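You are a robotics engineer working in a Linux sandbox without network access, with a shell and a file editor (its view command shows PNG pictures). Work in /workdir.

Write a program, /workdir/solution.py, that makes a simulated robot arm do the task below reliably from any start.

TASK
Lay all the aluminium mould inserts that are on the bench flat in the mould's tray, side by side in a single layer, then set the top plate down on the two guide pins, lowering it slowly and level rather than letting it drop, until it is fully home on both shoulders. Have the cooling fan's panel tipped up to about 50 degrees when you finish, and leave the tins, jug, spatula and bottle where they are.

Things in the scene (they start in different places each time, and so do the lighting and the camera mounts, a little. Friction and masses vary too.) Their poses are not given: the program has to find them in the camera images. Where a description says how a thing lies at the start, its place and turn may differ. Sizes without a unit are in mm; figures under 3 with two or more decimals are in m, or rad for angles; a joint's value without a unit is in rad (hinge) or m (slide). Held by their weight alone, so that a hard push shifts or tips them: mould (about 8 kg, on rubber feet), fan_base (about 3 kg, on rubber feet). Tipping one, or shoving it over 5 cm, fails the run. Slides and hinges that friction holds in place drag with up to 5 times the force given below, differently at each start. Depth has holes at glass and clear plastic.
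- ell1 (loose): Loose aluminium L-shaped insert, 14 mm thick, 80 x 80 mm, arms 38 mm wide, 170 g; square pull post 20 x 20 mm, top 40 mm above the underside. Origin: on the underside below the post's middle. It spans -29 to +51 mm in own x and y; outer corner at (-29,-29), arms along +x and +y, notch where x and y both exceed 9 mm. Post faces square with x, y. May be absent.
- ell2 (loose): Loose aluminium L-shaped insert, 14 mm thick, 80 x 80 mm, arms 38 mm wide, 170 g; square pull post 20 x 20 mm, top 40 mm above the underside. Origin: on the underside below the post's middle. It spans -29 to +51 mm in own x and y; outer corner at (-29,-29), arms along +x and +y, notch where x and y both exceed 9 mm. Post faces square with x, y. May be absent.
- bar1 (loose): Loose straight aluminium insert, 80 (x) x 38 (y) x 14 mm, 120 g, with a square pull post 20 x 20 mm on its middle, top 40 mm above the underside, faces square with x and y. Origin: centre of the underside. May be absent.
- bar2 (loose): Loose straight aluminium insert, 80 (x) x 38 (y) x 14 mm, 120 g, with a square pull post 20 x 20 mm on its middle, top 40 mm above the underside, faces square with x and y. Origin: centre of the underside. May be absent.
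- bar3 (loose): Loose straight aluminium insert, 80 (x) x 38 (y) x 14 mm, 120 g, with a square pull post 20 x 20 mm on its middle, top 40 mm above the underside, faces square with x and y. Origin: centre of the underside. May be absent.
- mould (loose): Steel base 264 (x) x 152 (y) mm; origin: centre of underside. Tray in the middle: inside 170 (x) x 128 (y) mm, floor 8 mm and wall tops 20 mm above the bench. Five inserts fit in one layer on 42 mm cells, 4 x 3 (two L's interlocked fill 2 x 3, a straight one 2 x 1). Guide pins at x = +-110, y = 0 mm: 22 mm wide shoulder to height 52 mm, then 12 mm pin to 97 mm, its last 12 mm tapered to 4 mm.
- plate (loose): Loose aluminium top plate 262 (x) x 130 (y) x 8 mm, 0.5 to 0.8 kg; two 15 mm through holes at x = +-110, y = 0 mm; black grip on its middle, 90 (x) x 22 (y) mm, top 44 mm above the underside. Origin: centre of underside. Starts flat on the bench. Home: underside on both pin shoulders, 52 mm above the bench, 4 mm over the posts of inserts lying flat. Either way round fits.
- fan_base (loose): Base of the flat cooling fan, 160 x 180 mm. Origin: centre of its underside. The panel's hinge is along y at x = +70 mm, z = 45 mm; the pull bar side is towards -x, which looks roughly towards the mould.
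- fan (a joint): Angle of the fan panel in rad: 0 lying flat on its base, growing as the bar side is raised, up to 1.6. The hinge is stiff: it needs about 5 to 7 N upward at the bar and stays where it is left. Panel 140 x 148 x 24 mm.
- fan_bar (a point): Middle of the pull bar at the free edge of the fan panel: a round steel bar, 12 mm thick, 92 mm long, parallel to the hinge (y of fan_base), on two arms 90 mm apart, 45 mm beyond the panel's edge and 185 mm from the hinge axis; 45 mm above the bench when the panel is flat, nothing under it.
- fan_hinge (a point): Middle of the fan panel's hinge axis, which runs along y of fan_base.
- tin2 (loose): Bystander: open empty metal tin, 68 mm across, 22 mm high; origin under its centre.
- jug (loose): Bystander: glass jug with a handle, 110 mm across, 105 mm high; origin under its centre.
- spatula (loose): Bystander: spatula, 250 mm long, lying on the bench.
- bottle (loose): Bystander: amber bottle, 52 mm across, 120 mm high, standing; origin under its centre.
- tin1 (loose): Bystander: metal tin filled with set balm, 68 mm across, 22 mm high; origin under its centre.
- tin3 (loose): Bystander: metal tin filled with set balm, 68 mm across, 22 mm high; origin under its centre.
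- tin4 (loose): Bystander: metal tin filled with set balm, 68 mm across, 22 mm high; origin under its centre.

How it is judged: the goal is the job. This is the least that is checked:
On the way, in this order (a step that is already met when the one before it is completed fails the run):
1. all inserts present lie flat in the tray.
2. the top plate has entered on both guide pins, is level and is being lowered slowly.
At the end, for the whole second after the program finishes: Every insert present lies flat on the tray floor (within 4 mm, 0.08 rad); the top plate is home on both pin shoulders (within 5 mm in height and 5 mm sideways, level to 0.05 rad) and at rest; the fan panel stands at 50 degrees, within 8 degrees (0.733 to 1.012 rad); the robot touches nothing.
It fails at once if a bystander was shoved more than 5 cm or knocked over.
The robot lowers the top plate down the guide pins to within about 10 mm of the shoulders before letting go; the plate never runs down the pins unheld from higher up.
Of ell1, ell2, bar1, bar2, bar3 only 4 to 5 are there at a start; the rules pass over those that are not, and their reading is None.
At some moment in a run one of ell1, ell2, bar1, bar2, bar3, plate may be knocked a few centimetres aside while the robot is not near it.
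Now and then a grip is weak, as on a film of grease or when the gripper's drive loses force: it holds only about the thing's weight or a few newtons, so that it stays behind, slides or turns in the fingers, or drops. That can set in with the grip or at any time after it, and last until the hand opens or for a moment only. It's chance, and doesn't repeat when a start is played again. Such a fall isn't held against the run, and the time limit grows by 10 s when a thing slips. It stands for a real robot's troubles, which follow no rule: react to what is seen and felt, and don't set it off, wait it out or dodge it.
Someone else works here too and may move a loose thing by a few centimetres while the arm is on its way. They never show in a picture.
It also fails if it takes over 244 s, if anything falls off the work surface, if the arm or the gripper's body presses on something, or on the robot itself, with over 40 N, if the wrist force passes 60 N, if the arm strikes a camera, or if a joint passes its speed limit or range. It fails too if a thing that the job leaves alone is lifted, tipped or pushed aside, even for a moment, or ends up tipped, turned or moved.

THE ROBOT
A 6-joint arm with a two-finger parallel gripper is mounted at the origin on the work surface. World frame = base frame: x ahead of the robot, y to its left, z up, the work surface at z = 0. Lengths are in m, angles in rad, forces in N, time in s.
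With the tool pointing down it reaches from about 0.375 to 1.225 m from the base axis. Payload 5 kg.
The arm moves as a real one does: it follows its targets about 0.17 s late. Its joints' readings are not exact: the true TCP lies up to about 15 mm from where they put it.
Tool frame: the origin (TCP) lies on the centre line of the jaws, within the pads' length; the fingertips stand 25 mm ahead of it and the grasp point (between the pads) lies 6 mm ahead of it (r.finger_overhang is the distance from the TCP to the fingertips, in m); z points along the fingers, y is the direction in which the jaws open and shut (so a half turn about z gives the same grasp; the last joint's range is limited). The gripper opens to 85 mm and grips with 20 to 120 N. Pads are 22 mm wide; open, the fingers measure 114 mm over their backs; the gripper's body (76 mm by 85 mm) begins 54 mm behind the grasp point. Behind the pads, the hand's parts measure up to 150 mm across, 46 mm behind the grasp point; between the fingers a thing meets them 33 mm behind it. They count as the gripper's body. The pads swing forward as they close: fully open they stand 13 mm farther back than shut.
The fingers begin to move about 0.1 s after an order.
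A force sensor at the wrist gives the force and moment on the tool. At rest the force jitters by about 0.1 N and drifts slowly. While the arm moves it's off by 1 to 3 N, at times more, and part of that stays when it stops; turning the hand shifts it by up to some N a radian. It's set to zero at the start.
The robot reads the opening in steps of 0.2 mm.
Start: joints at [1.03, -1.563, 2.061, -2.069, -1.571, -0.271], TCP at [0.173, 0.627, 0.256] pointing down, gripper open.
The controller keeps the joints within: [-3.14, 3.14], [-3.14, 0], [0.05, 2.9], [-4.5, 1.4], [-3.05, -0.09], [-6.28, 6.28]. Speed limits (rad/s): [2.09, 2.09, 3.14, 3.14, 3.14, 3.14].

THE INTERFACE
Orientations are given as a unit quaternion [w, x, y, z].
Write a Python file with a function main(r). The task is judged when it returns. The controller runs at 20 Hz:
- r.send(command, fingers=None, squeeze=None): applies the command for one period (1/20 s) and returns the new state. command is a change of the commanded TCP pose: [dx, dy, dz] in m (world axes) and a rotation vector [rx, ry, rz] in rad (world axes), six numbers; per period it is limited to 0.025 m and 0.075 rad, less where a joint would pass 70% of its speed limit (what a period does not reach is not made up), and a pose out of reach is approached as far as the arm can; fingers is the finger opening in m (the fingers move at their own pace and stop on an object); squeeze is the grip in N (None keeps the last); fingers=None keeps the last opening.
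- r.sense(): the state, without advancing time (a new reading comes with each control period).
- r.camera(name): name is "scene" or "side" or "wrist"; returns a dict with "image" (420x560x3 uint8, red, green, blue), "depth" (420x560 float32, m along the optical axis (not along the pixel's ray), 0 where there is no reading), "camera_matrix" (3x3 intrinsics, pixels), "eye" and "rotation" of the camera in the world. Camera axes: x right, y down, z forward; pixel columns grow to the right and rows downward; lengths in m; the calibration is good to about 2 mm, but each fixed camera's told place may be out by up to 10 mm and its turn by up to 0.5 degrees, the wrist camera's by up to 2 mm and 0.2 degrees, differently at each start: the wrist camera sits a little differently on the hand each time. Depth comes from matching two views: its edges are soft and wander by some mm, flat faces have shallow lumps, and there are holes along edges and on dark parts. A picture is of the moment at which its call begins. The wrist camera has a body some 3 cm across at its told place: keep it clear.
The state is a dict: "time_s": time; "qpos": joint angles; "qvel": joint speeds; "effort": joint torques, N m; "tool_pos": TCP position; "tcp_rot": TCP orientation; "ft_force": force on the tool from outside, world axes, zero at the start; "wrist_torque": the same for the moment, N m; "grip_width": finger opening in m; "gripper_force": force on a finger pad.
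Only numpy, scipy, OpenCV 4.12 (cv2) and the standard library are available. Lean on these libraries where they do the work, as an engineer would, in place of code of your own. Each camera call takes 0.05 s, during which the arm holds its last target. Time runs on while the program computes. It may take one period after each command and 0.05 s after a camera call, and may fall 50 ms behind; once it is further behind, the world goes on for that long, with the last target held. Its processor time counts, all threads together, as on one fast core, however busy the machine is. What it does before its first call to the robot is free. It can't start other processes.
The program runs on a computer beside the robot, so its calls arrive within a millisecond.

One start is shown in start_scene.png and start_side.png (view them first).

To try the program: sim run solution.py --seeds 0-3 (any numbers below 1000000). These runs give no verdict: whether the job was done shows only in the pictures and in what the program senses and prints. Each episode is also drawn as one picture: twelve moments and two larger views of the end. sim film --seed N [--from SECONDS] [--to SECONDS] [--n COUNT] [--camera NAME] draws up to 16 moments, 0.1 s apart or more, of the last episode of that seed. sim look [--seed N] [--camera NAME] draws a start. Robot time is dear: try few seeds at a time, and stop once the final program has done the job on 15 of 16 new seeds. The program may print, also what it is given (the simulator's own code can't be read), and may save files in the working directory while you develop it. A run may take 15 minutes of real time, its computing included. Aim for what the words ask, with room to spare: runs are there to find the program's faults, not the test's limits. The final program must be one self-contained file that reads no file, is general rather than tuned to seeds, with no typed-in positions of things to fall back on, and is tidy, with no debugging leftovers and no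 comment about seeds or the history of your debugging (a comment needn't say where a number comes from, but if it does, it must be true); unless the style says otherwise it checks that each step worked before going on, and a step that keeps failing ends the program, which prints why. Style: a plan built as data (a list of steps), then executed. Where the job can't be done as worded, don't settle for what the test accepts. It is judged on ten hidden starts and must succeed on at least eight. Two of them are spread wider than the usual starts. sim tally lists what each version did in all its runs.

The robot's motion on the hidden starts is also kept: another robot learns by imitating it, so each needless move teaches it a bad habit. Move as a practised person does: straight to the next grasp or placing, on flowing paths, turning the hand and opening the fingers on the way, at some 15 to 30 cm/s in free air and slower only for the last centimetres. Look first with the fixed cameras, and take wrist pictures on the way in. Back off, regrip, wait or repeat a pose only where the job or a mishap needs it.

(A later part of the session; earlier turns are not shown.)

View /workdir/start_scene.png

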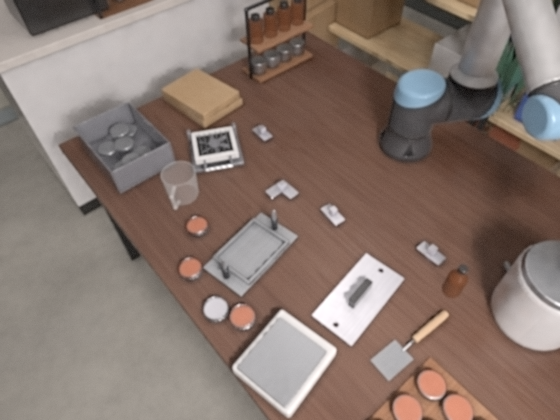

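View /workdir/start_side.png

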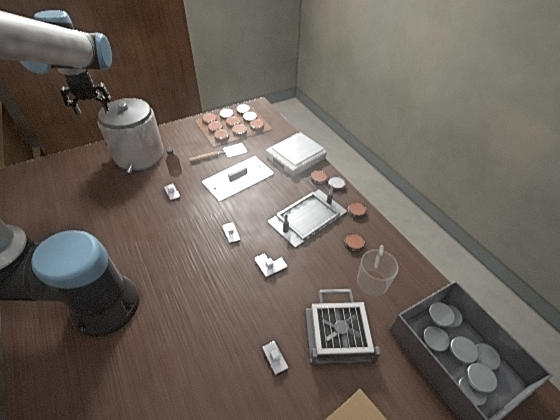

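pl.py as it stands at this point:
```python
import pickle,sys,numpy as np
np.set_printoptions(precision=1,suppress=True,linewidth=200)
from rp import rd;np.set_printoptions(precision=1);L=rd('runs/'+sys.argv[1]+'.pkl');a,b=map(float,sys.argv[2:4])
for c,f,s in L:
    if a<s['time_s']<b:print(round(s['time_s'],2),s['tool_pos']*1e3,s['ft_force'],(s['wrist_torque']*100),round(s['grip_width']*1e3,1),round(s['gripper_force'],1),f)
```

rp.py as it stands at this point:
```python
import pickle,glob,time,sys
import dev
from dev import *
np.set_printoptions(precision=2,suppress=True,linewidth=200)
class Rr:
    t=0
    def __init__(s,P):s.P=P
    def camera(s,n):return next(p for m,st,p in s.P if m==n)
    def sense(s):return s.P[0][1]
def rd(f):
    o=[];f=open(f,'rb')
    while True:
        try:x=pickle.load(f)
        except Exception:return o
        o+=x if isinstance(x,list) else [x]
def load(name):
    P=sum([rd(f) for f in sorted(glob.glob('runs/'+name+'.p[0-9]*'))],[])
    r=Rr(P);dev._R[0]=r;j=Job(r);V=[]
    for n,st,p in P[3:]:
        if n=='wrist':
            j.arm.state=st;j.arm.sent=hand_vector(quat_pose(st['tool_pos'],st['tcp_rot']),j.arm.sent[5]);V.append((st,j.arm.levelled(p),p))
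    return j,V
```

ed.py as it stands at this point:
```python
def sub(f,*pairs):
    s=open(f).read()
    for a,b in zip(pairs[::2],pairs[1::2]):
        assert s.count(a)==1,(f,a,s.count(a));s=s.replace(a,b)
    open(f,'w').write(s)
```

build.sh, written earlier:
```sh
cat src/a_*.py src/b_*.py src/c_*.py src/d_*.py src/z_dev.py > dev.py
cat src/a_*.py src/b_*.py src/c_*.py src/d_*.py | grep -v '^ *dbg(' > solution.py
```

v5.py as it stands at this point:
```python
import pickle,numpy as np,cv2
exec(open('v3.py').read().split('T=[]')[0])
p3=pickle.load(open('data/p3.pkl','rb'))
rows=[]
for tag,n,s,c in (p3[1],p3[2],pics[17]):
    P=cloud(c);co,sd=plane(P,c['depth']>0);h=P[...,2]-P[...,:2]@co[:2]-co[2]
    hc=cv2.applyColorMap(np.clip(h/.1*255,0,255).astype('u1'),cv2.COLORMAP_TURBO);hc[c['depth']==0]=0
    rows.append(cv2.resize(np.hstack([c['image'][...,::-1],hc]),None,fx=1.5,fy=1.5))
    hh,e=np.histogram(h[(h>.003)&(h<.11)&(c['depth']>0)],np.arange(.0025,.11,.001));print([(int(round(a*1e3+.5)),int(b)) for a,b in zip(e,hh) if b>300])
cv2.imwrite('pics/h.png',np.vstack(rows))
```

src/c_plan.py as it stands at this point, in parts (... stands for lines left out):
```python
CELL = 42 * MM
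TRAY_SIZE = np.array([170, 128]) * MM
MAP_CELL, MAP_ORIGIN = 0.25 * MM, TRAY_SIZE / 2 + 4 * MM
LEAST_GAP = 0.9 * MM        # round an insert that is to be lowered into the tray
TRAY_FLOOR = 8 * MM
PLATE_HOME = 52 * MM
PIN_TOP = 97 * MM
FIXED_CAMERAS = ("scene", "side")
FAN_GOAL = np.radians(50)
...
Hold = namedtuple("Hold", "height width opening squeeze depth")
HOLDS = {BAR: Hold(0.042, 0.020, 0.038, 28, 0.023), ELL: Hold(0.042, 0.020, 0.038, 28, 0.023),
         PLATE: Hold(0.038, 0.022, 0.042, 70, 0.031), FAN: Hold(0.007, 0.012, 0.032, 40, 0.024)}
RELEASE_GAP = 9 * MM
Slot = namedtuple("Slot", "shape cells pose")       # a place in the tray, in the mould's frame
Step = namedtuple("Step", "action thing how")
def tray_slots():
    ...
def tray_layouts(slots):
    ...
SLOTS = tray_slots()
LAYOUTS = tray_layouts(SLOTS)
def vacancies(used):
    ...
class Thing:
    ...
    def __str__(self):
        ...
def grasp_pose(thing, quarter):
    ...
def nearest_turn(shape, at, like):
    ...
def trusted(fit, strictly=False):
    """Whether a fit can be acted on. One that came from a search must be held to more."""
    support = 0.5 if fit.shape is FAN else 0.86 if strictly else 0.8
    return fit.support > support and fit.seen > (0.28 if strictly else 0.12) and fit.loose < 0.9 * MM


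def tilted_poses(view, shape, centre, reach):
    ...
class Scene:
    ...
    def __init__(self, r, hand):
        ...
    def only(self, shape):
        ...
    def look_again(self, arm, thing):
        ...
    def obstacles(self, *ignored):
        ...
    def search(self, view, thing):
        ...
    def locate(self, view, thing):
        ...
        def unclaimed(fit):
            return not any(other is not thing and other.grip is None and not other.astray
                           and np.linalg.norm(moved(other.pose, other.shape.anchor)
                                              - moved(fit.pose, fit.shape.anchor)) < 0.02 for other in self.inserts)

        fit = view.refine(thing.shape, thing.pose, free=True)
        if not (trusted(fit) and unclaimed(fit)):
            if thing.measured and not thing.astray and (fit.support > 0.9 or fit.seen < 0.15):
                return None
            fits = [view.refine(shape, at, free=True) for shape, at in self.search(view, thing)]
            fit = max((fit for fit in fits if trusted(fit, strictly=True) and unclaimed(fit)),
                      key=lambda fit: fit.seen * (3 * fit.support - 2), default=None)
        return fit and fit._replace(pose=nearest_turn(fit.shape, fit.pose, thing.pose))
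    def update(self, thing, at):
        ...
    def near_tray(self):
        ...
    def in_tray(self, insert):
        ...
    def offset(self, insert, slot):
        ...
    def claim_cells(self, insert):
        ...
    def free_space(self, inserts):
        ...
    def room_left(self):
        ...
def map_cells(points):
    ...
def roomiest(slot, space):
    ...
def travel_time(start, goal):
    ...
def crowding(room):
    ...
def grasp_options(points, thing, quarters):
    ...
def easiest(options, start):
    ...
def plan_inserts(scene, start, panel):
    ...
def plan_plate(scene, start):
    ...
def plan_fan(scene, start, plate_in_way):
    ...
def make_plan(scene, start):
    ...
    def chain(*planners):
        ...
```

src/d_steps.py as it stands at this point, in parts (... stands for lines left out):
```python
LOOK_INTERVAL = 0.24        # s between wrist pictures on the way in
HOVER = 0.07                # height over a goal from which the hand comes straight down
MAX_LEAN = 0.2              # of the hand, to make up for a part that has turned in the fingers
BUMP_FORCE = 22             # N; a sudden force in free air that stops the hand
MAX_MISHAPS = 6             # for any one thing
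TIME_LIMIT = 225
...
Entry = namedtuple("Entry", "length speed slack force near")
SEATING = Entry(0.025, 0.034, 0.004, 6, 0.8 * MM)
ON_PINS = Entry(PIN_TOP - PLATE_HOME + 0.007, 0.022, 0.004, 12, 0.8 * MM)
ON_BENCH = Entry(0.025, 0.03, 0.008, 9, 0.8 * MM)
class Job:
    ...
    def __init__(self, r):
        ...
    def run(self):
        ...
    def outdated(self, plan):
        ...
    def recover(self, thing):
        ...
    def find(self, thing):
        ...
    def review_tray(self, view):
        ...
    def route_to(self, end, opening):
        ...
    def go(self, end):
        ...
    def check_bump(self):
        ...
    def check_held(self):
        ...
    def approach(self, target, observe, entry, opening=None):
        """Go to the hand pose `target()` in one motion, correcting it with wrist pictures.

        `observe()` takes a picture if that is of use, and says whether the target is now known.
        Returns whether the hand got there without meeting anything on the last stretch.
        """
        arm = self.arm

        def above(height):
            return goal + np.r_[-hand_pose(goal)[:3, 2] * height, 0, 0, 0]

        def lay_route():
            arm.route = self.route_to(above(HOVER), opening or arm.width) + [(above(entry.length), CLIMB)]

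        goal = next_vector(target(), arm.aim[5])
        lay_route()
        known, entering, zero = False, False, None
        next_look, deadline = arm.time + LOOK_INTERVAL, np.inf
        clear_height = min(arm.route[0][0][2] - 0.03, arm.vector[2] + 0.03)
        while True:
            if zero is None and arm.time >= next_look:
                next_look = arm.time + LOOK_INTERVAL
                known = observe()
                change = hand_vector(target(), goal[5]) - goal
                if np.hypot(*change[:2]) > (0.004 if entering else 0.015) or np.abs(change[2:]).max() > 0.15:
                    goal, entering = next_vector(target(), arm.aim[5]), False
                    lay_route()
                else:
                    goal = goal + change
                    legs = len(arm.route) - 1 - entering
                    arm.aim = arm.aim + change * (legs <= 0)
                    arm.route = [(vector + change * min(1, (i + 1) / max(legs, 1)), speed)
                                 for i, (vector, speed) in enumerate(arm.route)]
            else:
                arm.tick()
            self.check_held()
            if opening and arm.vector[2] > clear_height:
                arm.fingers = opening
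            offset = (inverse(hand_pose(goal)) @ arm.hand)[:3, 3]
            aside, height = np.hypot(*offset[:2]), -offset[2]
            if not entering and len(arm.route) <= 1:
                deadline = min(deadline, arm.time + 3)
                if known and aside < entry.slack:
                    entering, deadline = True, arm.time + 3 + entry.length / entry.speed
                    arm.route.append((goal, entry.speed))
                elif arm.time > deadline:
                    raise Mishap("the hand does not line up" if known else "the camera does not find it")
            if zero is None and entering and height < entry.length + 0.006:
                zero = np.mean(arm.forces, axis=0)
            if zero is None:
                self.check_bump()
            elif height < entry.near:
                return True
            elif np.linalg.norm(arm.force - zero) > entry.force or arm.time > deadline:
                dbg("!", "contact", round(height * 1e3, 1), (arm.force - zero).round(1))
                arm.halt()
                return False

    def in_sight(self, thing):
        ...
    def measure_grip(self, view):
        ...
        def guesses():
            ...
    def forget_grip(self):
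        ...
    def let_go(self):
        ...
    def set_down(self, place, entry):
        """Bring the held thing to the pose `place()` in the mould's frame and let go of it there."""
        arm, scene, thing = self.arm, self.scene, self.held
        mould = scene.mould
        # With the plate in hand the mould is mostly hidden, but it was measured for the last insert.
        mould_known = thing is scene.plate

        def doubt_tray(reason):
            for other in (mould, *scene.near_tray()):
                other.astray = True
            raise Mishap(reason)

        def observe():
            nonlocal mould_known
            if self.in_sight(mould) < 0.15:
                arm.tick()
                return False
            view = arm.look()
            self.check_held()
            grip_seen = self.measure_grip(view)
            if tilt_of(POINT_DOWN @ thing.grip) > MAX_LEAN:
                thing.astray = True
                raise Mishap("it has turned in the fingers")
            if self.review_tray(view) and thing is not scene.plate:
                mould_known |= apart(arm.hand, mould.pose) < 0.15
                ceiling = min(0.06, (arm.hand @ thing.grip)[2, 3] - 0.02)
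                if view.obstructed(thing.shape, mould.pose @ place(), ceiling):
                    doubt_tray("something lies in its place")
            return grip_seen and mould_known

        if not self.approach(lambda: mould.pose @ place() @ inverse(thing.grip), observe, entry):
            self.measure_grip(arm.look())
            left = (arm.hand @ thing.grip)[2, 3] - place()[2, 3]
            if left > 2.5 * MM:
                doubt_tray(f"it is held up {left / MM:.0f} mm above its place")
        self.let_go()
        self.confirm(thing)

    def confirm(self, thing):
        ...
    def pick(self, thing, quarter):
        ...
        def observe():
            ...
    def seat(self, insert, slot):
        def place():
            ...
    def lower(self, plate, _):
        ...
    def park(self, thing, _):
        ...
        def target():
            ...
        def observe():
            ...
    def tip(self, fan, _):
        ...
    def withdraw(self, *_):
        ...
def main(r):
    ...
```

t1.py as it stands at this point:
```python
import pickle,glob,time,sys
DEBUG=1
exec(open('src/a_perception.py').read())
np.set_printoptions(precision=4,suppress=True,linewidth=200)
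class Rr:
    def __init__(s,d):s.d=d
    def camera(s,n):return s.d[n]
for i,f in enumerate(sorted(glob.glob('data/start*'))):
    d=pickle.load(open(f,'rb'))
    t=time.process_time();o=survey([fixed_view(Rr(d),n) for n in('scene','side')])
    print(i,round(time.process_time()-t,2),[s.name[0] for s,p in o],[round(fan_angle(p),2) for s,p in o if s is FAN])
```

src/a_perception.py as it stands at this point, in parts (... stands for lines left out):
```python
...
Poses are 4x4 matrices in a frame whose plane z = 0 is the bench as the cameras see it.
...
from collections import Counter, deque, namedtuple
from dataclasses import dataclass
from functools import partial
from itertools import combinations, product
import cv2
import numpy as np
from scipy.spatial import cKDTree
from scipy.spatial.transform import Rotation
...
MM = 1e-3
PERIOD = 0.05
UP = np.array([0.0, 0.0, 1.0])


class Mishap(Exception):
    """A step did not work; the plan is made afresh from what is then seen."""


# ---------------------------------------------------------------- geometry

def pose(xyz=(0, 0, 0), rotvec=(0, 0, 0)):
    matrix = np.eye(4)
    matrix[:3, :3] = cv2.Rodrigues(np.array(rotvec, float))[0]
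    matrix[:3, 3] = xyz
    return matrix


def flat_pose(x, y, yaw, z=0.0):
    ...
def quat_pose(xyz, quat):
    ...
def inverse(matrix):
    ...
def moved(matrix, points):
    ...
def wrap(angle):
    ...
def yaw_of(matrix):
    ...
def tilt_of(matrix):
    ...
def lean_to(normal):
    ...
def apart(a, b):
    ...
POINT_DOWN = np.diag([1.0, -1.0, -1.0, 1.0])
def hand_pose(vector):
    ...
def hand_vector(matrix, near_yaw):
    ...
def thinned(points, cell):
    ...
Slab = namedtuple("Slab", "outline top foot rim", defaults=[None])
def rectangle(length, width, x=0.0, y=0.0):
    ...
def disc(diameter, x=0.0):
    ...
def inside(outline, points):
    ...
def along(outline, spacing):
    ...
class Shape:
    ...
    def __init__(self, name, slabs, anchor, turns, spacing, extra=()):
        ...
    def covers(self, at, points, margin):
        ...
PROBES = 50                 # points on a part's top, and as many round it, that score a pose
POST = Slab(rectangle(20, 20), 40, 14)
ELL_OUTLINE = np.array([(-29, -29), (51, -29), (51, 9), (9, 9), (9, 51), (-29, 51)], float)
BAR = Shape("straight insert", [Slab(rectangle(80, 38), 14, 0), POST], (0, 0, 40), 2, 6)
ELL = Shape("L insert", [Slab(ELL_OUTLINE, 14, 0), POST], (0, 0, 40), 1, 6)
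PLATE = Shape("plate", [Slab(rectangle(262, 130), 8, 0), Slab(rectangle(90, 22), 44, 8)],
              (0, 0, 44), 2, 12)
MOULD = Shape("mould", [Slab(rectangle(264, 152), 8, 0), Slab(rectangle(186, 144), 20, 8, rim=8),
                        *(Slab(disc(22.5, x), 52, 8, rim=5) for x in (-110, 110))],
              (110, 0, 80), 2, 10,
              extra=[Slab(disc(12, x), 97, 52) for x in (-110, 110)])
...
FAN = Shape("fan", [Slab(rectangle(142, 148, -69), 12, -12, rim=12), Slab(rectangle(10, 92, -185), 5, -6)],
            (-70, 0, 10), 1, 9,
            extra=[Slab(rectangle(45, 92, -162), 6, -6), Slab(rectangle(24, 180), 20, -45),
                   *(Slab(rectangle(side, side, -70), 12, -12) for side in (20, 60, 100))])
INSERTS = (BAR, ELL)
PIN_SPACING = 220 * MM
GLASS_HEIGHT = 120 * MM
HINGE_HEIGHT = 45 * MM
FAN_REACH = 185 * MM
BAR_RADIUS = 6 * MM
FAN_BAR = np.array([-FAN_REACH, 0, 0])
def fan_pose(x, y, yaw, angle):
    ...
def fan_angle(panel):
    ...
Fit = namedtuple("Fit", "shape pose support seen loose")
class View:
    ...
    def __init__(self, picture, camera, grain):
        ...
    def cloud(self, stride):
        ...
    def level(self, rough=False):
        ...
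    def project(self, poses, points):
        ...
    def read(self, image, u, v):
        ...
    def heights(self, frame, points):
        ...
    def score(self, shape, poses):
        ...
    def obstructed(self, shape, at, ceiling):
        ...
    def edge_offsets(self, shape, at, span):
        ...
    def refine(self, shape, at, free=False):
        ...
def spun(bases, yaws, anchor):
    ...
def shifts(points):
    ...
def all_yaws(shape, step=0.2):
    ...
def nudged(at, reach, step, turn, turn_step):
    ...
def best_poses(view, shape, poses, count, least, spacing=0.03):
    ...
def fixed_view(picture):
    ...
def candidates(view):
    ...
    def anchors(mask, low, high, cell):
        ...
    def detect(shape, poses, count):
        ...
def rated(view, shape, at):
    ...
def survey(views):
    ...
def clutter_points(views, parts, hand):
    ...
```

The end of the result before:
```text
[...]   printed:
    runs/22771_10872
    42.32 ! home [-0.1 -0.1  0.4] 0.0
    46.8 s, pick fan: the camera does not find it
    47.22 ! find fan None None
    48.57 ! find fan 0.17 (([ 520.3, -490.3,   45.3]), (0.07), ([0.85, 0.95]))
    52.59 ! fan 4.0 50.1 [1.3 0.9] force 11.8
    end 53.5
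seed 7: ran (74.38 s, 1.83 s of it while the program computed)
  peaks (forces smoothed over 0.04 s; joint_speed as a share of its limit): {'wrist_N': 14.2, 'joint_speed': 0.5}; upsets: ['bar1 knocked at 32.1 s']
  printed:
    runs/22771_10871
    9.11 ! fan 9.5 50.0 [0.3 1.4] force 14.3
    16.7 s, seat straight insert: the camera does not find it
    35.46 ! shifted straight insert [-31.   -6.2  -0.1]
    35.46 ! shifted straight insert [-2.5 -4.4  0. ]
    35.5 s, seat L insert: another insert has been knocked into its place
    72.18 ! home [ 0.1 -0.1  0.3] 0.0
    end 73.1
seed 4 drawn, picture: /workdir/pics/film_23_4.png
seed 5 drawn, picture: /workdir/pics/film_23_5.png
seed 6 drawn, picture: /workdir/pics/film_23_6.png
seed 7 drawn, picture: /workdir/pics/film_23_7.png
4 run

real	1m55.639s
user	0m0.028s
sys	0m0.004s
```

```bash
cd /workdir; awk '$1>48 && $1<57' runs/22771_10868.log | grep -v ' fan \[' | cut -c1-140; echo; awk '$1>42 && $1<50' runs/22771_10872.log | grep -v ' fan \['| cut -c1-140; echo; awk '$1>11 && $1<18' runs/22771_10871.log | cut -c1-140; grep -E 'step|!' runs/22771_10871.log; python3 pl.py 22771_10868 56.3 58.9
```

View /workdir/pics/film_23_7.png

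```text
48.45    confirm [1.   0.41] 0.49 [715.4  11.4  52.1] 0.001
48.45 ! home [-0.3  0.1  0.1] 0.0
48.45 step pick fan 1
50.05    seen None [ 585. -170.  150.]
50.30    seen None [ 547. -221.  147.]
50.55    seen None [ 523. -254.  131.]
50.80    seen None [ 518. -260.  110.]
51.05    seen None [ 518. -260.  105.]
51.30    seen None [ 518. -261.  105.]
51.55    seen None [ 518. -261.  105.]
51.80    seen None [ 518. -261.  105.]
52.05    seen None [ 518. -261.  105.]
52.30    seen None [ 518. -261.  105.]
52.55    seen None [ 518. -261.  105.]
52.80    seen None [ 518. -261.  105.]
53.05    seen None [ 518. -261.  105.]
53.30    seen None [ 518. -261.  105.]
53.70    mould None
53.70 ! find fan None None
55.00    mould None
55.00 ! find fan 0.17 (([ 556.7, -440.9,   45.1]), (0.17), ([0.77, 0.89]))
55.00 step pick fan 1
55.36    seen (([ 556.4, -440.8,   45.1]), (-1.328), (0.166)) [ 508. -369.  168.]
55.61    seen (([ 556.2, -440.4,   45.2]), (-1.331), (0.166)) [ 511. -319.  161.]
55.86    seen (([ 556.2, -440.9,   44.8]), (-1.325), (0.168)) [ 513. -275.  142.]
56.11    seen None [ 513. -264.  117.]
56.96 step tip fan 

42.32    confirm [1.   0.45] 0.49 [672.9 -80.   52.4] 0.001
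42.32 ! home [-0.1 -0.1  0.4] 0.0
42.32 step pick fan 1
43.92    seen None [ 634. -296.  133.]
44.17    seen None [ 628. -330.  111.]
44.42    seen None [ 626. -335.   91.]
44.67    seen None [ 626. -336.   88.]
44.92    seen None [ 626. -336.   88.]
45.17    seen None [ 626. -336.   88.]
45.42    seen None [ 626. -336.   88.]
45.67    seen None [ 626. -336.   88.]
45.92    seen None [ 626. -336.   88.]
46.17    seen None [ 626. -336.   88.]
46.42    seen None [ 626. -336.   88.]
46.67    seen None [ 626. -336.   88.]
47.22    mould None
47.22 ! find fan None None
48.57    mould None
48.57 ! find fan 0.17 (([ 520.3, -490.3,   45.3]), (0.07), ([0.85, 0.95]))
48.57 step pick fan 1
48.94    seen (([ 520.3, -490.2,   45.3]), (-2.145), (0.067)) [ 540. -403.  166.]
49.19    seen (([ 520.2, -489.9,   45.3]), (-2.147), (0.067)) [ 577. -372.  152.]
49.44    seen (([ 520. , -490.6,   45. ]), (-2.143), (0.07)) [ 611. -343.  128.]
49.69    seen (([ 519.5, -490.2,   44.8]), (-2.15), (0.071)) [ 620. -336.  101.]

11.76 step seat straight insert 
13.36    grip [1.   0.63] 0.44 [-0.5  0.1 42.1] [ 0.008 -0.002] -1.565 28 19.4
13.36    mould None
13.61    grip [1.   0.63] 0.45 [-0.5  0.  42. ] [ 0.007 -0.001] -1.568 28 19.4
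13.61    mould None
13.86    grip [1.   0.59] 0.48 [-0.6  0.1 42.1] [0.005 0.   ] -1.566 28 19.4
13.86    mould None
14.11    grip [1.   0.63] 0.44 [-0.4  0.1 42.1] [0.005 0.   ] -1.568 28 19.4
14.11    mould None
14.36    grip [1.   0.63] 0.44 [-0.5  0.1 42.1] [ 0.008 -0.   ] -1.564 28 19.4
14.36    mould None
14.61    grip [1.   0.63] 0.45 [-0.5  0.1 42.1] [ 0.006 -0.001] -1.566 28 19.4
14.61    mould None
14.86    grip [1.   0.63] 0.44 [-0.5  0.  42.1] [0.009 0.   ] -1.568 28 19.4
14.86    mould None
15.11    grip [1.   0.63] 0.44 [-0.4 -0.  42.1] [ 0.007 -0.   ] -1.567 28 19.4
15.11    mould None
15.36    grip [1.   0.61] 0.44 [-0.5  0.  42.1] [ 0.008 -0.002] -1.566 28 19.4
15.36    mould None
15.61    grip [1.   0.63] 0.44 [-0.5  0.  42.1] [ 0.009 -0.   ] -1.568 28 19.4
15.61    mould None
15.86    grip [1.   0.63] 0.44 [-0.4  0.1 42.1] [ 0.006 -0.001] -1.567 28 19.4
15.86    mould None
16.11    grip [1.   0.63] 0.44 [-0.5  0.1 42.1] [ 0.007 -0.002] -1.566 28 19.4
16.11    mould None
16.36    grip [1.   0.63] 0.44 [-0.5  0.1 42.1] [ 0.007 -0.003] -1.566 28 19.4
16.36    mould None
16.61    grip [1.   0.63] 0.44 [-0.5  0.  42.1] [ 0.01  -0.001] -1.567 28 19.4
16.61    mould None
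16.66 step seat straight insert 
17.01    grip [1.   0.63] 0.44 [-0.6 -0.  42.1] [ 0.009 -0.001] -1.566 28 19.4
17.01    mould None
17.26    grip [1.   0.63] 0.44 [-0.5  0.1 42.1] [ 0.007 -0.002] -1.566 28 19.4
17.26    mould None
17.51    grip [1.   0.63] 0.44 [-0.5  0.  42.1] [0.008 0.001] -1.566 28 19.4
17.51    mould (([605.3, -12.3,   0.3]), (-0.1576), ([547., -44., 101.]))
17.76    grip [1.   0.63] 0.44 [-0.5  0.  42.1] [0.004 0.   ] -1.565 28 19.4
17.76    mould (([605.3, -12.2,   0.4]), (-0.156), ([550., -45.,  82.]))
0.15 step pick fan 1
7.21 step tip fan 
9.11 ! fan 9.5 50.0 [0.3 1.4] force 14.3
9.11 step pick straight insert 3
11.76 step seat straight insert 
16.66 step seat straight insert 
19.31 step pick straight insert 1
21.91 step seat straight insert 
25.01 step pick straight insert 1
27.66 step seat straight insert 
30.71 step pick L insert 3
33.61 step seat L insert 
35.46 ! shifted straight insert [-31.   -6.2  -0.1]
35.46 ! shifted straight insert [-2.5 -4.4  0. ]
35.46 step park L insert 
39.17 step pick straight insert 1
41.95 step seat straight insert 
45.00 step pick straight insert 1
47.18 step seat straight insert 
49.78 step pick L insert 0
52.88 step seat L insert 
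56.93 step pick L insert 3
59.83 step seat L insert 
63.23 step pick plate 2
66.88 step lower plate 
72.18 ! home [ 0.1 -0.1  0.3] 0.0
72.18 step withdraw None 
56.31 [ 512.1 -264.    97.7] [ 3.5 -1.  -0.3] [ -0.4 -18.   -6.9] 32.0 0.0 0.032
56.36 [ 512.  -264.    94.5] [ 2.7 -0.6 -0.3] [ -1.3 -17.6  -5.3] 32.0 0.0 0.032
56.41 [ 511.9 -264.    91.3] [ 2.7 -0.9 -0.4] [ -1.  -16.6  -5.1] 32.0 0.0 0.032
56.46 [ 511.9 -264.    88.1] [ 2.7 -0.7 -0.4] [ -1.7 -18.2  -5.3] 32.0 0.0 0.032
56.51 [ 511.9 -264.    85.2] [ 2.6 -0.3 -0.1] [ -1.1 -16.8  -5.4] 32.0 0.0 0.032
56.56 [ 511.8 -264.    82.7] [ 2.6 -0.3  0.2] [ -1.4 -18.1  -4.8] 32.0 0.0 0.032
56.61 [ 511.8 -264.    80.5] [ 3.  -0.1  0.1] [ -1.4 -16.6  -4.5] 32.0 0.0 0.032
56.66 [ 511.8 -264.    78.8] [ 2.4 -0.3 -0.1] [ -0.5 -17.2  -5.5] 32.0 0.0 0.0
56.71 [ 511.8 -263.9   77.6] [ 2.9 -0.6 -0.2] [ -1.3 -17.5  -5.6] 32.0 0.0 0.0
56.76 [ 511.8 -264.    76.8] [ 3.  -0.4  0.1] [ -1.4 -17.7  -6. ] 26.2 0.0 0.0
56.81 [ 511.8 -264.    76.4] [ 3.1 -0.6 -0.1] [ -0.8 -18.1  -5.1] 18.7 0.0 0.0
56.86 [ 511.8 -263.9   76.1] [-3.2 23.   9.6] [654.4 159.3  -6.8] 11.4 14.1 0.0
56.91 [ 511.7 -263.7   75.8] [1.  5.2 5.4] [170.1  38.9  -7.6] 10.5 40.0 0.0
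56.96 [ 511.7 -263.7   75.8] [0.9 5.3 4.8] [161.6  34.7  -9.5] 10.5 40.0 0.0
57.01 [ 511.7 -263.7   75.7] [1.  5.2 5. ] [160.4  34.9  -8.2] 10.5 40.0 0.0
57.06 [ 511.7 -263.7   75.8] [2.5 3.8 0.3] [120.7  -6.   -8.2] 10.5 39.5 0.0
57.11 [ 511.6 -263.7   76.1] [ 6.3  1.2 -7.7] [  49.  -100.6   -8. ] 10.5 38.9 0.0
57.16 [ 511.7 -263.8   77. ] [ 6.4  1.5 -7.3] [  61.2 -109.7   -7.5] 10.5 38.9 0.0
57.21 [ 511.7 -264.1   78.5] [ 6.7  2.1 -7.6] [  79.5 -118.5   -9.3] 10.5 38.8 0.0
57.26 [ 511.8 -264.5   80.7] [ 7.   3.  -7.9] [ 105.7 -124.6   -8.4] 10.5 38.8 0.0
57.31 [ 512.  -265.1   83.5] [ 7.2  3.6 -8.8] [ 137.4 -130.1   -8.7] 10.5 38.8 0.0
57.36 [ 512.2 -265.9   87.1] [ 6.   4.  -9.4] [ 148.3 -105.9   -7.7] 10.5 38.8 0.0
57.41 [ 512.4 -266.9   91.3] [ 5.6  4.8 -9. ] [172.  -81.4  -9.1] 10.5 38.9 0.0
57.46 [ 512.7 -268.1   95.9] [ 6.   5.3 -8.4] [179.4 -97.   -9.8] 10.5 38.9 0.0
57.51 [ 513.  -269.5  100.8] [ 5.6  6.5 -8. ] [222.5 -82.8 -11. ] 10.5 38.8 0.0
57.56 [ 513.4 -271.1  105.7] [ 5.5  6.2 -7.5] [222.  -67.9 -12. ] 10.5 38.8 0.0
57.61 [ 513.9 -272.8  110.8] [ 5.   6.6 -7.6] [239.7 -66.9 -11.2] 10.5 38.8 0.0
57.66 [ 514.4 -274.7  115.8] [ 5.6  7.6 -7.4] [251.  -65.1 -11. ] 10.5 38.8 0.0
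57.71 [ 514.9 -276.7  120.8] [ 4.6  7.5 -6.3] [258.  -63.8 -10.5] 10.5 38.8 0.0
57.76 [ 515.5 -278.9  125.8] [ 4.2  8.1 -6.2] [266.7 -65.5 -10.9] 10.5 38.8 0.0
57.81 [ 516.  -281.2  130.7] [ 4.9  8.3 -6.6] [269.9 -65.4 -10.5] 10.5 38.8 0.0
57.86 [ 516.7 -283.6  135.6] [ 5.4  8.1 -7. ] [270.4 -66.9 -11.7] 10.5 38.9 0.0
57.91 [ 517.3 -286.2  140.4] [ 4.9  8.2 -5.8] [272.8 -63.6 -10.6] 10.5 38.9 0.0
57.96 [ 518.  -288.9  145.1] [ 3.8  8.7 -5.2] [304.5 -55.2 -11.1] 10.5 39.0 0.0
58.01 [ 518.7 -291.7  149.8] [ 5.  10.2 -4. ] [320.9 -49.9 -11.4] 10.5 38.9 0.0
58.06 [ 519.5 -294.6  154.3] [ 5.  10.2 -3.5] [322.9 -48.4 -11.5] 10.5 38.9 0.0
58.11 [ 520.3 -297.7  158.8] [ 4.2 10.  -2.3] [328.6 -49.8 -10.6] 10.5 38.9 0.0
58.16 [ 521.1 -300.9  163.2] [ 4.5 10.6 -2.6] [335.  -47.5 -12.6] 10.5 38.9 0.0
58.21 [ 522.  -304.2  167.5] [ 2.9  9.8 -3.1] [336.1 -47.  -10.9] 10.5 38.8 0.0
58.26 [ 522.8 -307.6  171.6] [ 3.6 10.4 -2.9] [331.6 -45.9 -10.8] 10.5 38.8 0.0
58.31 [ 523.7 -310.9  175.5] [ 3.9  9.  -3.6] [309.  -55.  -10.1] 10.5 38.8 0.0
58.36 [ 524.5 -314.1  179.1] [ 5.4  8.3 -4.8] [273.6 -71.1 -10.6] 10.5 38.8 0.0
58.41 [ 525.2 -316.9  182.1] [ 6.   7.1 -5.7] [234.7 -90.  -10.9] 10.3 38.8 0.0
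58.46 [ 525.8 -319.3  184.6] [ 6.8  6.4 -5.6] [ 214.2 -110.6  -11.4] 10.3 38.9 0.0
58.51 [ 526.2 -321.2  186.5] [ 8.4  3.7 -9.8] [ 147.7 -144.9  -10.8] 10.3 38.8 0.0
58.56 [ 526.6 -322.6  187.9] [ 6.6  4.7 -8.5] [ 170.6 -124.    -9.9] 10.3 39.1 0.0
58.61 [ 526.8 -323.6  188.8] [ 7.7  2.4 -9.8] [ 117.9 -147.   -11.2] 10.3 38.8 0.0
58.66 [ 526.9 -324.1  189.3] [  8.5   2.  -11. ] [ 104.8 -165.4  -10.1] 10.3 38.8 0.019324
58.71 [ 526.9 -324.4  189.6] [  7.9   1.9 -11.4] [ 101.  -149.9  -10.2] 10.3 38.8 0.019324
58.76 [ 527.1 -325.   190.2] [ 2.5 -0.8  0.2] [ -4.6 -19.9  -4.6] 16.4 0.0 0.019324
58.81 [ 527.2 -325.4  190.6] [ 2.8 -0.4  0.1] [ -2.9 -17.3  -5.6] 19.2 0.0 0.019324
```

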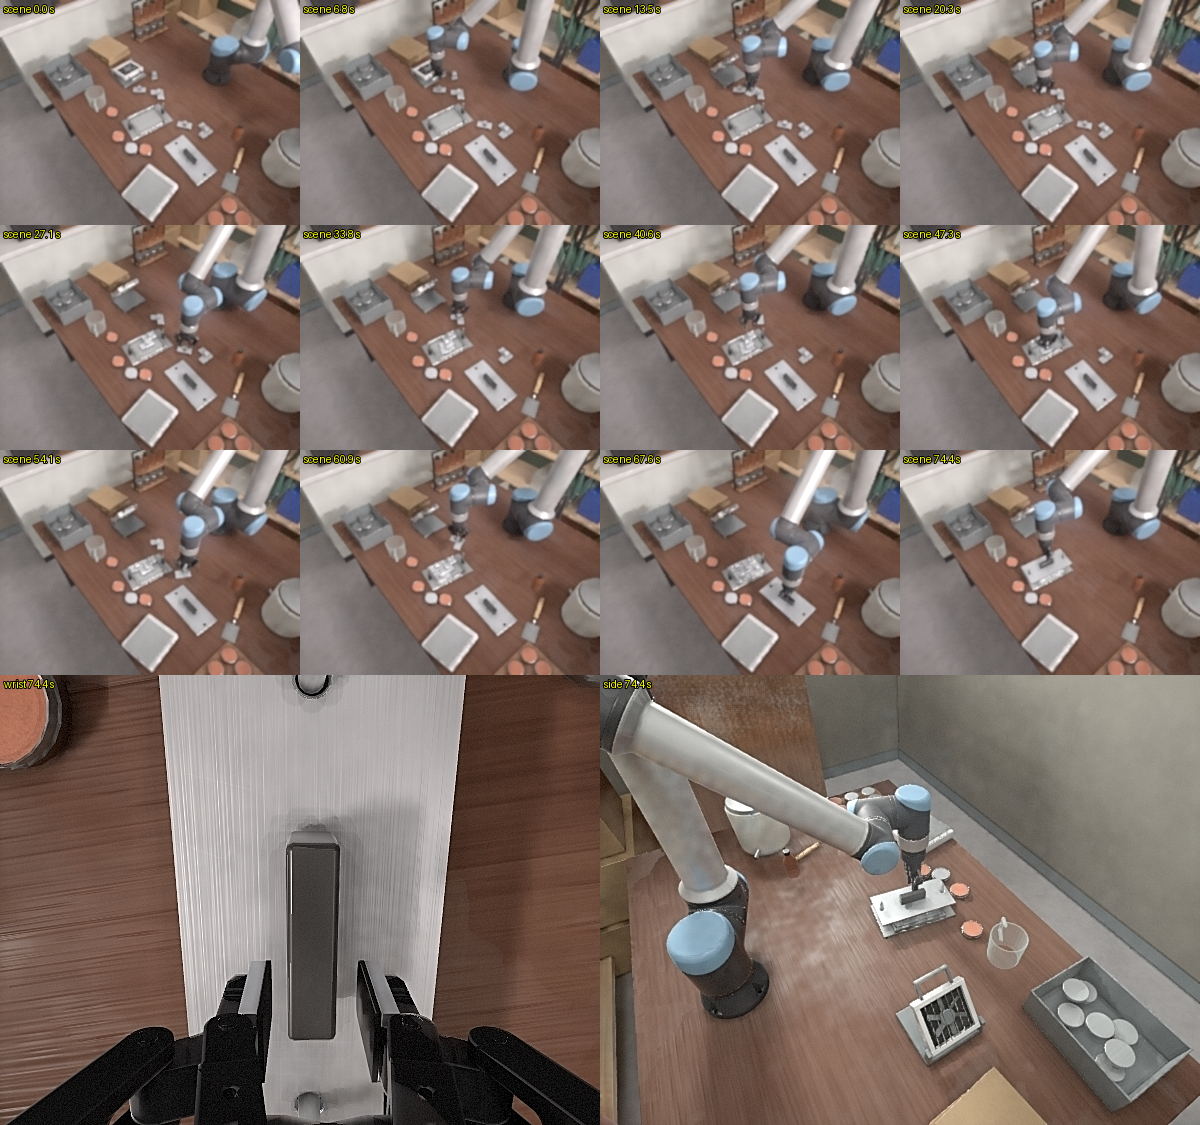

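```bash
cd /workdir; cat > t5.py <<'E'
from rp import *
ims=[]
def draw(v,p,sh,at):
    im=cv2.resize(p['image'][...,::-1],(560,420))
    m,o,vis=v.edge_offsets(sh,at,.005);u,w,_=v.project(at,m)
    for a,b,oo,vv in zip(u,w,o,vis):cv2.circle(im,(int(a),int(b)),3,(255,0,0) if not vv else (0,255,0) if abs(oo)<.0015 else (0,0,255),-1)
    d=sh.faces[:,2]-v.heights(at,sh.faces);u,w,_=v.project(at,sh.faces)
    for a,b,dd in zip(u,w,d):cv2.circle(im,(int(a),int(b)),2,(0,255,255) if dd>.005 else (200,200,200),-1)
    ims.append(im)
for name,sh,tr,t0,t1 in(('22771_10868',FAN,fan_pose(.5562,-.4409,-1.327,.167),50,51.1),('22771_10872',FAN,fan_pose(.520,-.490,-2.145,.067),43.8,44.7),('22771_10871',MOULD,flat_pose(.6053,-.0123,-.157),13.3,14.2)):
    j,V=load(name);print(j.scene.only(sh).pose[:3,3]*1e3,yaw_of(j.scene.only(sh).pose),fan_angle(j.scene.only(sh).pose))
    for s,v,p in V:
        if t0<s['time_s']<t1:
            f=v.refine(sh,tr,True);g=v.refine(sh,j.scene.only(sh).pose,True);print(round(s['time_s'],2),np.array([f.support,f.seen,f.loose*1e3]),(f.pose-tr)[:3,3]*1e3,np.array([g.support,g.seen,g.loose*1e3]),(g.pose-tr)[:3,3]*1e3);last=(v,p,sh,f.pose)
    draw(*last)
cv2.imwrite('pics/h.png',np.hstack(ims))
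E
OMP_NUM_THREADS=1 python3 t5.py; head -12 runs/22771_10871.log;  awk '$1<11 && $1>4' runs/22771_10871.log | grep seen
```

View /workdir/pics/h.png

```text
[ 564.17 -435.38   44.75] -1.3207340652696746 0.1313912641056107
50.25 [0.74 0.2  1.59] [-2.8   0.24 -1.18] [0.38 0.24 2.24] [ 8.78  2.39 -1.45]
50.5 [0.91 0.6  1.07] [-0.69  0.37 -1.19] [0.62 0.61 2.24] [ 8.71  2.62 -0.86]
50.75 [0.92 0.58 1.11] [-0.66  0.51 -1.23] [0.69 0.57 2.24] [ 8.15  2.89 -2.12]
51.0 [0.91 0.56 1.21] [-1.25  0.64 -1.73] [0.68 0.57 2.24] [ 8.57  2.98 -1.6 ]
[ 535.38 -481.65   44.71] -2.1430586463027397 0.038103905271890594
43.87 [0.93 0.5  1.07] [ 0.82 -0.94 -0.97] [0.02 0.5  2.24] [15.82  8.87  2.72]
44.12 [0.88 0.59 1.02] [-0.88  0.15 -1.39] [0.06 0.6  2.24] [ 9.32 11.85  1.34]
44.37 [0.91 0.57 1.15] [-0.64  0.05 -1.64] [0.07 0.49 2.51] [10.66 11.8  -0.04]
44.62 [0.89 0.56 1.18] [-0.37 -0.2  -1.72] [0.07 0.49 2.15] [11.73 11.69 -0.03]
[597.73  -0.91   0.  ] -0.16289830320764154 -0.0
13.31 [1.   0.1  1.83] [-0.61  1.33  0.49] [0.   0.09 2.98] [-7.57 11.39  0.01]
13.56 [1.   0.12 0.43] [-0.25  0.5   0.31] [0.07 0.14 2.72] [-2.78 10.58  0.65]
13.81 [0.94 0.26 0.3 ] [-0.19  0.12  0.38] [0.   0.31 2.98] [-9.07 11.59 -1.75]
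14.06 [1.   0.28 0.27] [-0.1   0.17  0.36] [0.01 0.31 2.98] [-10.67  11.9    1.34]
0.15 merit plate 2.33 [0.582 0.33 ]
0.15 merit fan 2.15 [ 0.461 -0.453]
0.15 merit mould 1.64 [ 0.598 -0.001]
0.15 merit straight insert 2.22 [ 0.324 -0.267]
0.15 merit L insert 2.07 [0.395 0.269]
0.15 merit L insert 2.01 [ 0.406 -0.117]
0.15 merit straight insert 1.8 [0.456 0.165]
0.15 merit straight insert 1.64 [ 0.486 -0.224]
0.15 merit straight insert 0.78 [0.76  0.386]
0.15 step pick fan 1
5.16    seen None [ 447. -215.  154.]
5.41    seen (([ 455.7, -462.9,   44. ]), (-1.562), (0.172)) [ 455. -259.  136.]
5.16    seen None [ 447. -215.  154.]
5.41    seen (([ 455.7, -462.9,   44. ]), (-1.562), (0.172)) [ 455. -259.  136.]
5.66    seen None [ 455. -272.  114.]
5.91    seen None [ 454. -279.  111.]
6.16    seen (([ 455.7, -462.7,   43.9]), (-1.553), (0.173)) [ 454. -281.  112.]
9.46    seen (([ 322.5, -274.8,    0.3]), (0.899), (0.007)) [ 453. -344.  211.]
9.71    seen (([ 323.4, -275.5,   -0. ]), (0.925), (0.006)) [ 449. -342.  239.]
9.96    seen (([ 323.9, -275.1,   -0. ]), (0.952), (0.012)) [ 420. -327.  244.]
10.21    seen (([ 323.8, -275.1,   -0. ]), (0.93), (0.006)) [ 382. -307.  214.]
10.46    seen (([ 323.4, -274.3,    0.1]), (0.936), (0.003)) [ 350. -290.  164.]
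10.71    seen (([ 323.1, -273.8,    0.1]), (0.932), (0.005)) [ 329. -278.  114.]
10.96    seen (([ 323. , -273.3,    0.1]), (0.933), (0.009)) [ 324. -275.   79.]
```

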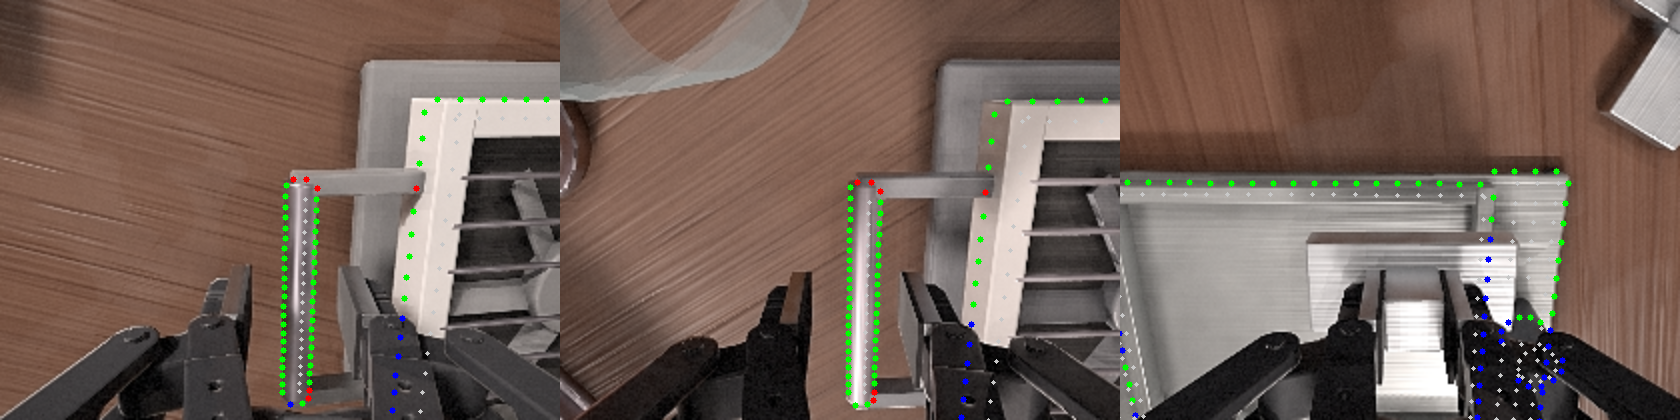

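```bash
cd /workdir; python3 - <<'E'
from ed import sub
sub('src/c_plan.py','''    support = 0.5 if fit.shape is FAN else 0.86 if strictly else 0.8
    return fit.support > support and fit.seen > (0.28 if strictly else 0.12) and fit.loose < 0.9 * MM
''','''    support, loose = (0.55, 1.6 * MM) if fit.shape is FAN else (0.86 if strictly else 0.8, 0.9 * MM)
    return fit.support > support and fit.seen > (0.26 if strictly else 0.12) and fit.loose < loose
''',
'''            fit = max((fit for fit in fits if trusted(fit, strictly=True) and unclaimed(fit)),
''','''            fit = max((fit for fit in fits
                       if trusted(fit, thing.measured or apart(fit.pose, thing.pose) > 0.025) and unclaimed(fit)),
''',"One that came from a search must be held to more.","One that says a thing has moved is held to more.")
sub('src/d_steps.py','''        if not self.approach(lambda: mould.pose @ place() @ inverse(thing.grip), observe, entry):
''','''        try:
            arrived = self.approach(lambda: mould.pose @ place() @ inverse(thing.grip), observe, entry)
        except Unseen:
            mould.astray = not mould_known
            thing.astray = mould_known
            raise
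        if not arrived:
''','''            if not entering and len(arm.route) <= 1:
                deadline = min(deadline, arm.time + 3)
''','''            if not entering and len(arm.route) <= 1:
                deadline = deadline if arm.route else min(deadline, arm.time + 1.2)
''','''raise Mishap("the hand does not line up" if known else "the camera does not find it")''','''raise Mishap("the hand does not line up") if known else Unseen("the camera does not find it")''',
'''                    goal, entering = next_vector(target(), arm.aim[5]), False
''','''                    goal, entering, deadline = next_vector(target(), arm.aim[5]), False, np.inf
''','''            self.check_held()
            if opening and''','''            self.check_held()
            if arm.time > give_up:
                raise Mishap("the hand does not get there")
            if opening and''',"        next_look, deadline = arm.time + LOOK_INTERVAL, np.inf\n","        next_look, deadline, give_up = arm.time + LOOK_INTERVAL, np.inf, arm.time + 20\n")
sub('src/a_perception.py','''

# ---------------------------------------------------------------- geometry''','''

class Unseen(Mishap):
    """The wrist camera could not make out what a step is aimed at."""


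# ---------------------------------------------------------------- geometry''')
E
cat > src/y_drop.py <<'E'

_rng=np.random.default_rng(_os.getpid());_S=dict(until=0,done={},trig={})
def _inject(s,c,f,q):
    j=_JOB[0];h=getattr(j,'held',None)
    if s.t<_S['until']:return c,_S['w'],q
    if h is not None and h not in _S['done'] and h.shape.name in KINDS:
        d=_S['trig'].setdefault(h,_rng.uniform(*RANGE))
        tgt=j.arm.route[-1][0] if j.arm.route else j.arm.aim
        if np.hypot(*(j.arm.vector-tgt)[:2])<d and len(j.arm.route)>0:
            _S['done'][h]=1;_S['until']=s.t+.25;_S['w']=j.arm.width+.006
            dbg('!','INJECT drop',h,(j.arm.vector[:3]*1e3).round(),round(d,3))
            return c,_S['w'],q
    return c,f,q
E
sh build.sh; (cat dev.py; echo "KINDS=('straight insert','L insert');RANGE=(0.003,0.10)"; cat src/y_drop.py) > drop.py; time sim run drop.py --seeds 8-10
```

```text
seed 8: ran (51.66 s, 3.61 s of it while the program computed)
  peaks (forces smoothed over 0.04 s; joint_speed as a share of its limit): {'wrist_N': 25.85, 'joint_speed': 0.39}; upsets: ['mould was moved 16 mm at 6.6 s', 'bar3 knocked at 14.0 s']
  printed:
    runs/22939_29654
    6.68 ! INJECT drop straight insert [552.  63. 116.] 0.098
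    6.9 s, seat straight insert: something lies in its place
    7.10 ! find mould None (([662.8, -18.3,   0.4]), (0.0), ([1.  , 0.35]))
    7.2 s, seat straight insert: it slipped out of the fingers
    7.65 ! shifted straight insert [ -0.5  -9.2 -41.7]
    7.65 ! find straight insert None (([607.5,  -2.2,  14.9]), (0.16), ([1.  , 0.74]))
    11.59 ! INJECT drop straight insert [555. -75. 155.] 0.075
    12.0 s, seat straight insert: it slipped out of the fingers
    12.44 ! shifted straight insert [  6.7   1.8 -52.8]
    12.44 ! find straight insert None (([630.9, -64.4,   8.1]), (0.0), ([1.  , 0.76]))
    16.99 ! INJECT drop straight insert [663.  38. 117.] 0.05
    17.24 ! shifted straight insert [ 1.9 10.7 -0.2]
    17.2 s, seat straight insert: something lies in its place
    17.34 ! shifted straight insert [67.6 92.5  7.8]
    17.34 ! find mould None (([662.2, -18.4,   0.2]), (0.0), ([1.  , 0.38]))
    17.6 s, seat straight insert: it slipped out of the fingers
    18.03 ! shifted straight insert [-14.3   1.6  -5.4]
    18.03 ! shifted straight insert [-7.1 -0.1  0.5]
    18.03 ! find straight insert None None
    19.35 ! shifted straight insert [-61.2 -51.7 -29.3]
    19.35 ! find straight insert 0.17 (([638.5, -23.2,   8.2]), (0.0), ([1.  , 0.81]))
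    24.64 ! seated straight insert 3.1
    30.05 ! seated straight insert 1.3
    35.65 ! INJECT drop L insert [713. -47. 153.] 0.01
    36.0 s, seat L insert: something lies in its place
    36.10 ! find mould None (([662.7, -18.1,   0.4]), (0.0), ([0.98, 0.32]))
    36.2 s, seat L insert: it slipped out of the fingers
    36.62 ! shifted L insert [  1.8  -1.7 -29.8]
    36.62 ! find L insert None (([721.7, -44.9,   8.3]), (0.0), ([1.  , 0.58]))
    44.76 ! home [ 0.1 -0.1  0.3] 0.0
    49.46 ! fan 1.6 50.0 [0.6 1.4] force 12.5
    end 50.4
seed 9: ran (48.29 s, 2.59 s of it while the program computed)
  peaks (forces smoothed over 0.04 s; joint_speed as a share of its limit): {'wrist_N': 37.38, 'joint_speed': 0.47}; upsets: ['ell1 was moved 22 mm at 14.3 s', 'plate knocked at 42.3 s']
  printed:
    runs/22939_29655
    6.85 ! INJECT drop straight insert [610.  84.  98.] 0.027
    7.25 ! contact 21.9 [ 2.9  1.3 17.2]
    7.70 ! seated straight insert 10.8
    18.90 ! INJECT drop L insert [674.  -0. 157.] 0.028
    19.3 s, seat L insert: something lies in its place
    19.40 ! find mould None (([654.6,  43.6,   0.2]), (0.0), ([1.  , 0.46]))
    19.5 s, seat L insert: it slipped out of the fingers
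    19.91 ! find L insert None None
    21.23 ! shifted L insert [ -2.   -2.  -32.6]
    21.23 ! find L insert 0.17 (([687.1,  12.7,   8.2]), (0.0), ([1.  , 0.88]))
    25.45 ! INJECT drop L insert [669.  53. 161.] 0.066
    25.9 s, seat L insert: it slipped out of the fingers
    26.35 ! find L insert None None
    27.87 ! shifted L insert [  2.2   2.1 -59.5]
    27.87 ! find L insert 0.17 (([707.1,  82.2,   8.2]), (0.0), ([1.  , 0.67]))
    31.65 ! INJECT drop straight insert [546.  68. 154.] 0.083
    32.1 s, seat straight insert: it slipped out of the fingers
    32.55 ! shifted straight insert [  1.2  -2.1 -47.3]
    32.55 ! find straight insert None (([609.5,  79.4,   8.2]), (0.01), ([1. , 0.8]))
    40.84 ! home [ 0.5 -0.2  0. ] 0.0
    46.09 ! fan 5.0 49.8 [0.7 0.7] force 12.5
    end 47.0
seed 10: ran (7.94 s, 2.54 s of it while the program computed)
  peaks (forces smoothed over 0.04 s; joint_speed as a share of its limit): {'wrist_N': 2.02, 'joint_speed': 0.2}
  printed:
    runs/22939_29658
    3.0 s, pick straight insert: it was taken for another kind
    3.47 ! find straight insert None None
    4.37 ! find straight insert 0.17 None
    5.47 ! find straight insert 0.3 None
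    Stopped: the straight insert is not to be found the right way up
    end 5.7
seed 8 drawn, picture: /workdir/pics/film_26_8.png
seed 9 drawn, picture: /workdir/pics/film_26_9.png
seed 10 drawn, picture: /workdir/pics/film_26_10.png
3 run

real	1m45.040s
user	0m0.023s
sys	0m0.007s
```

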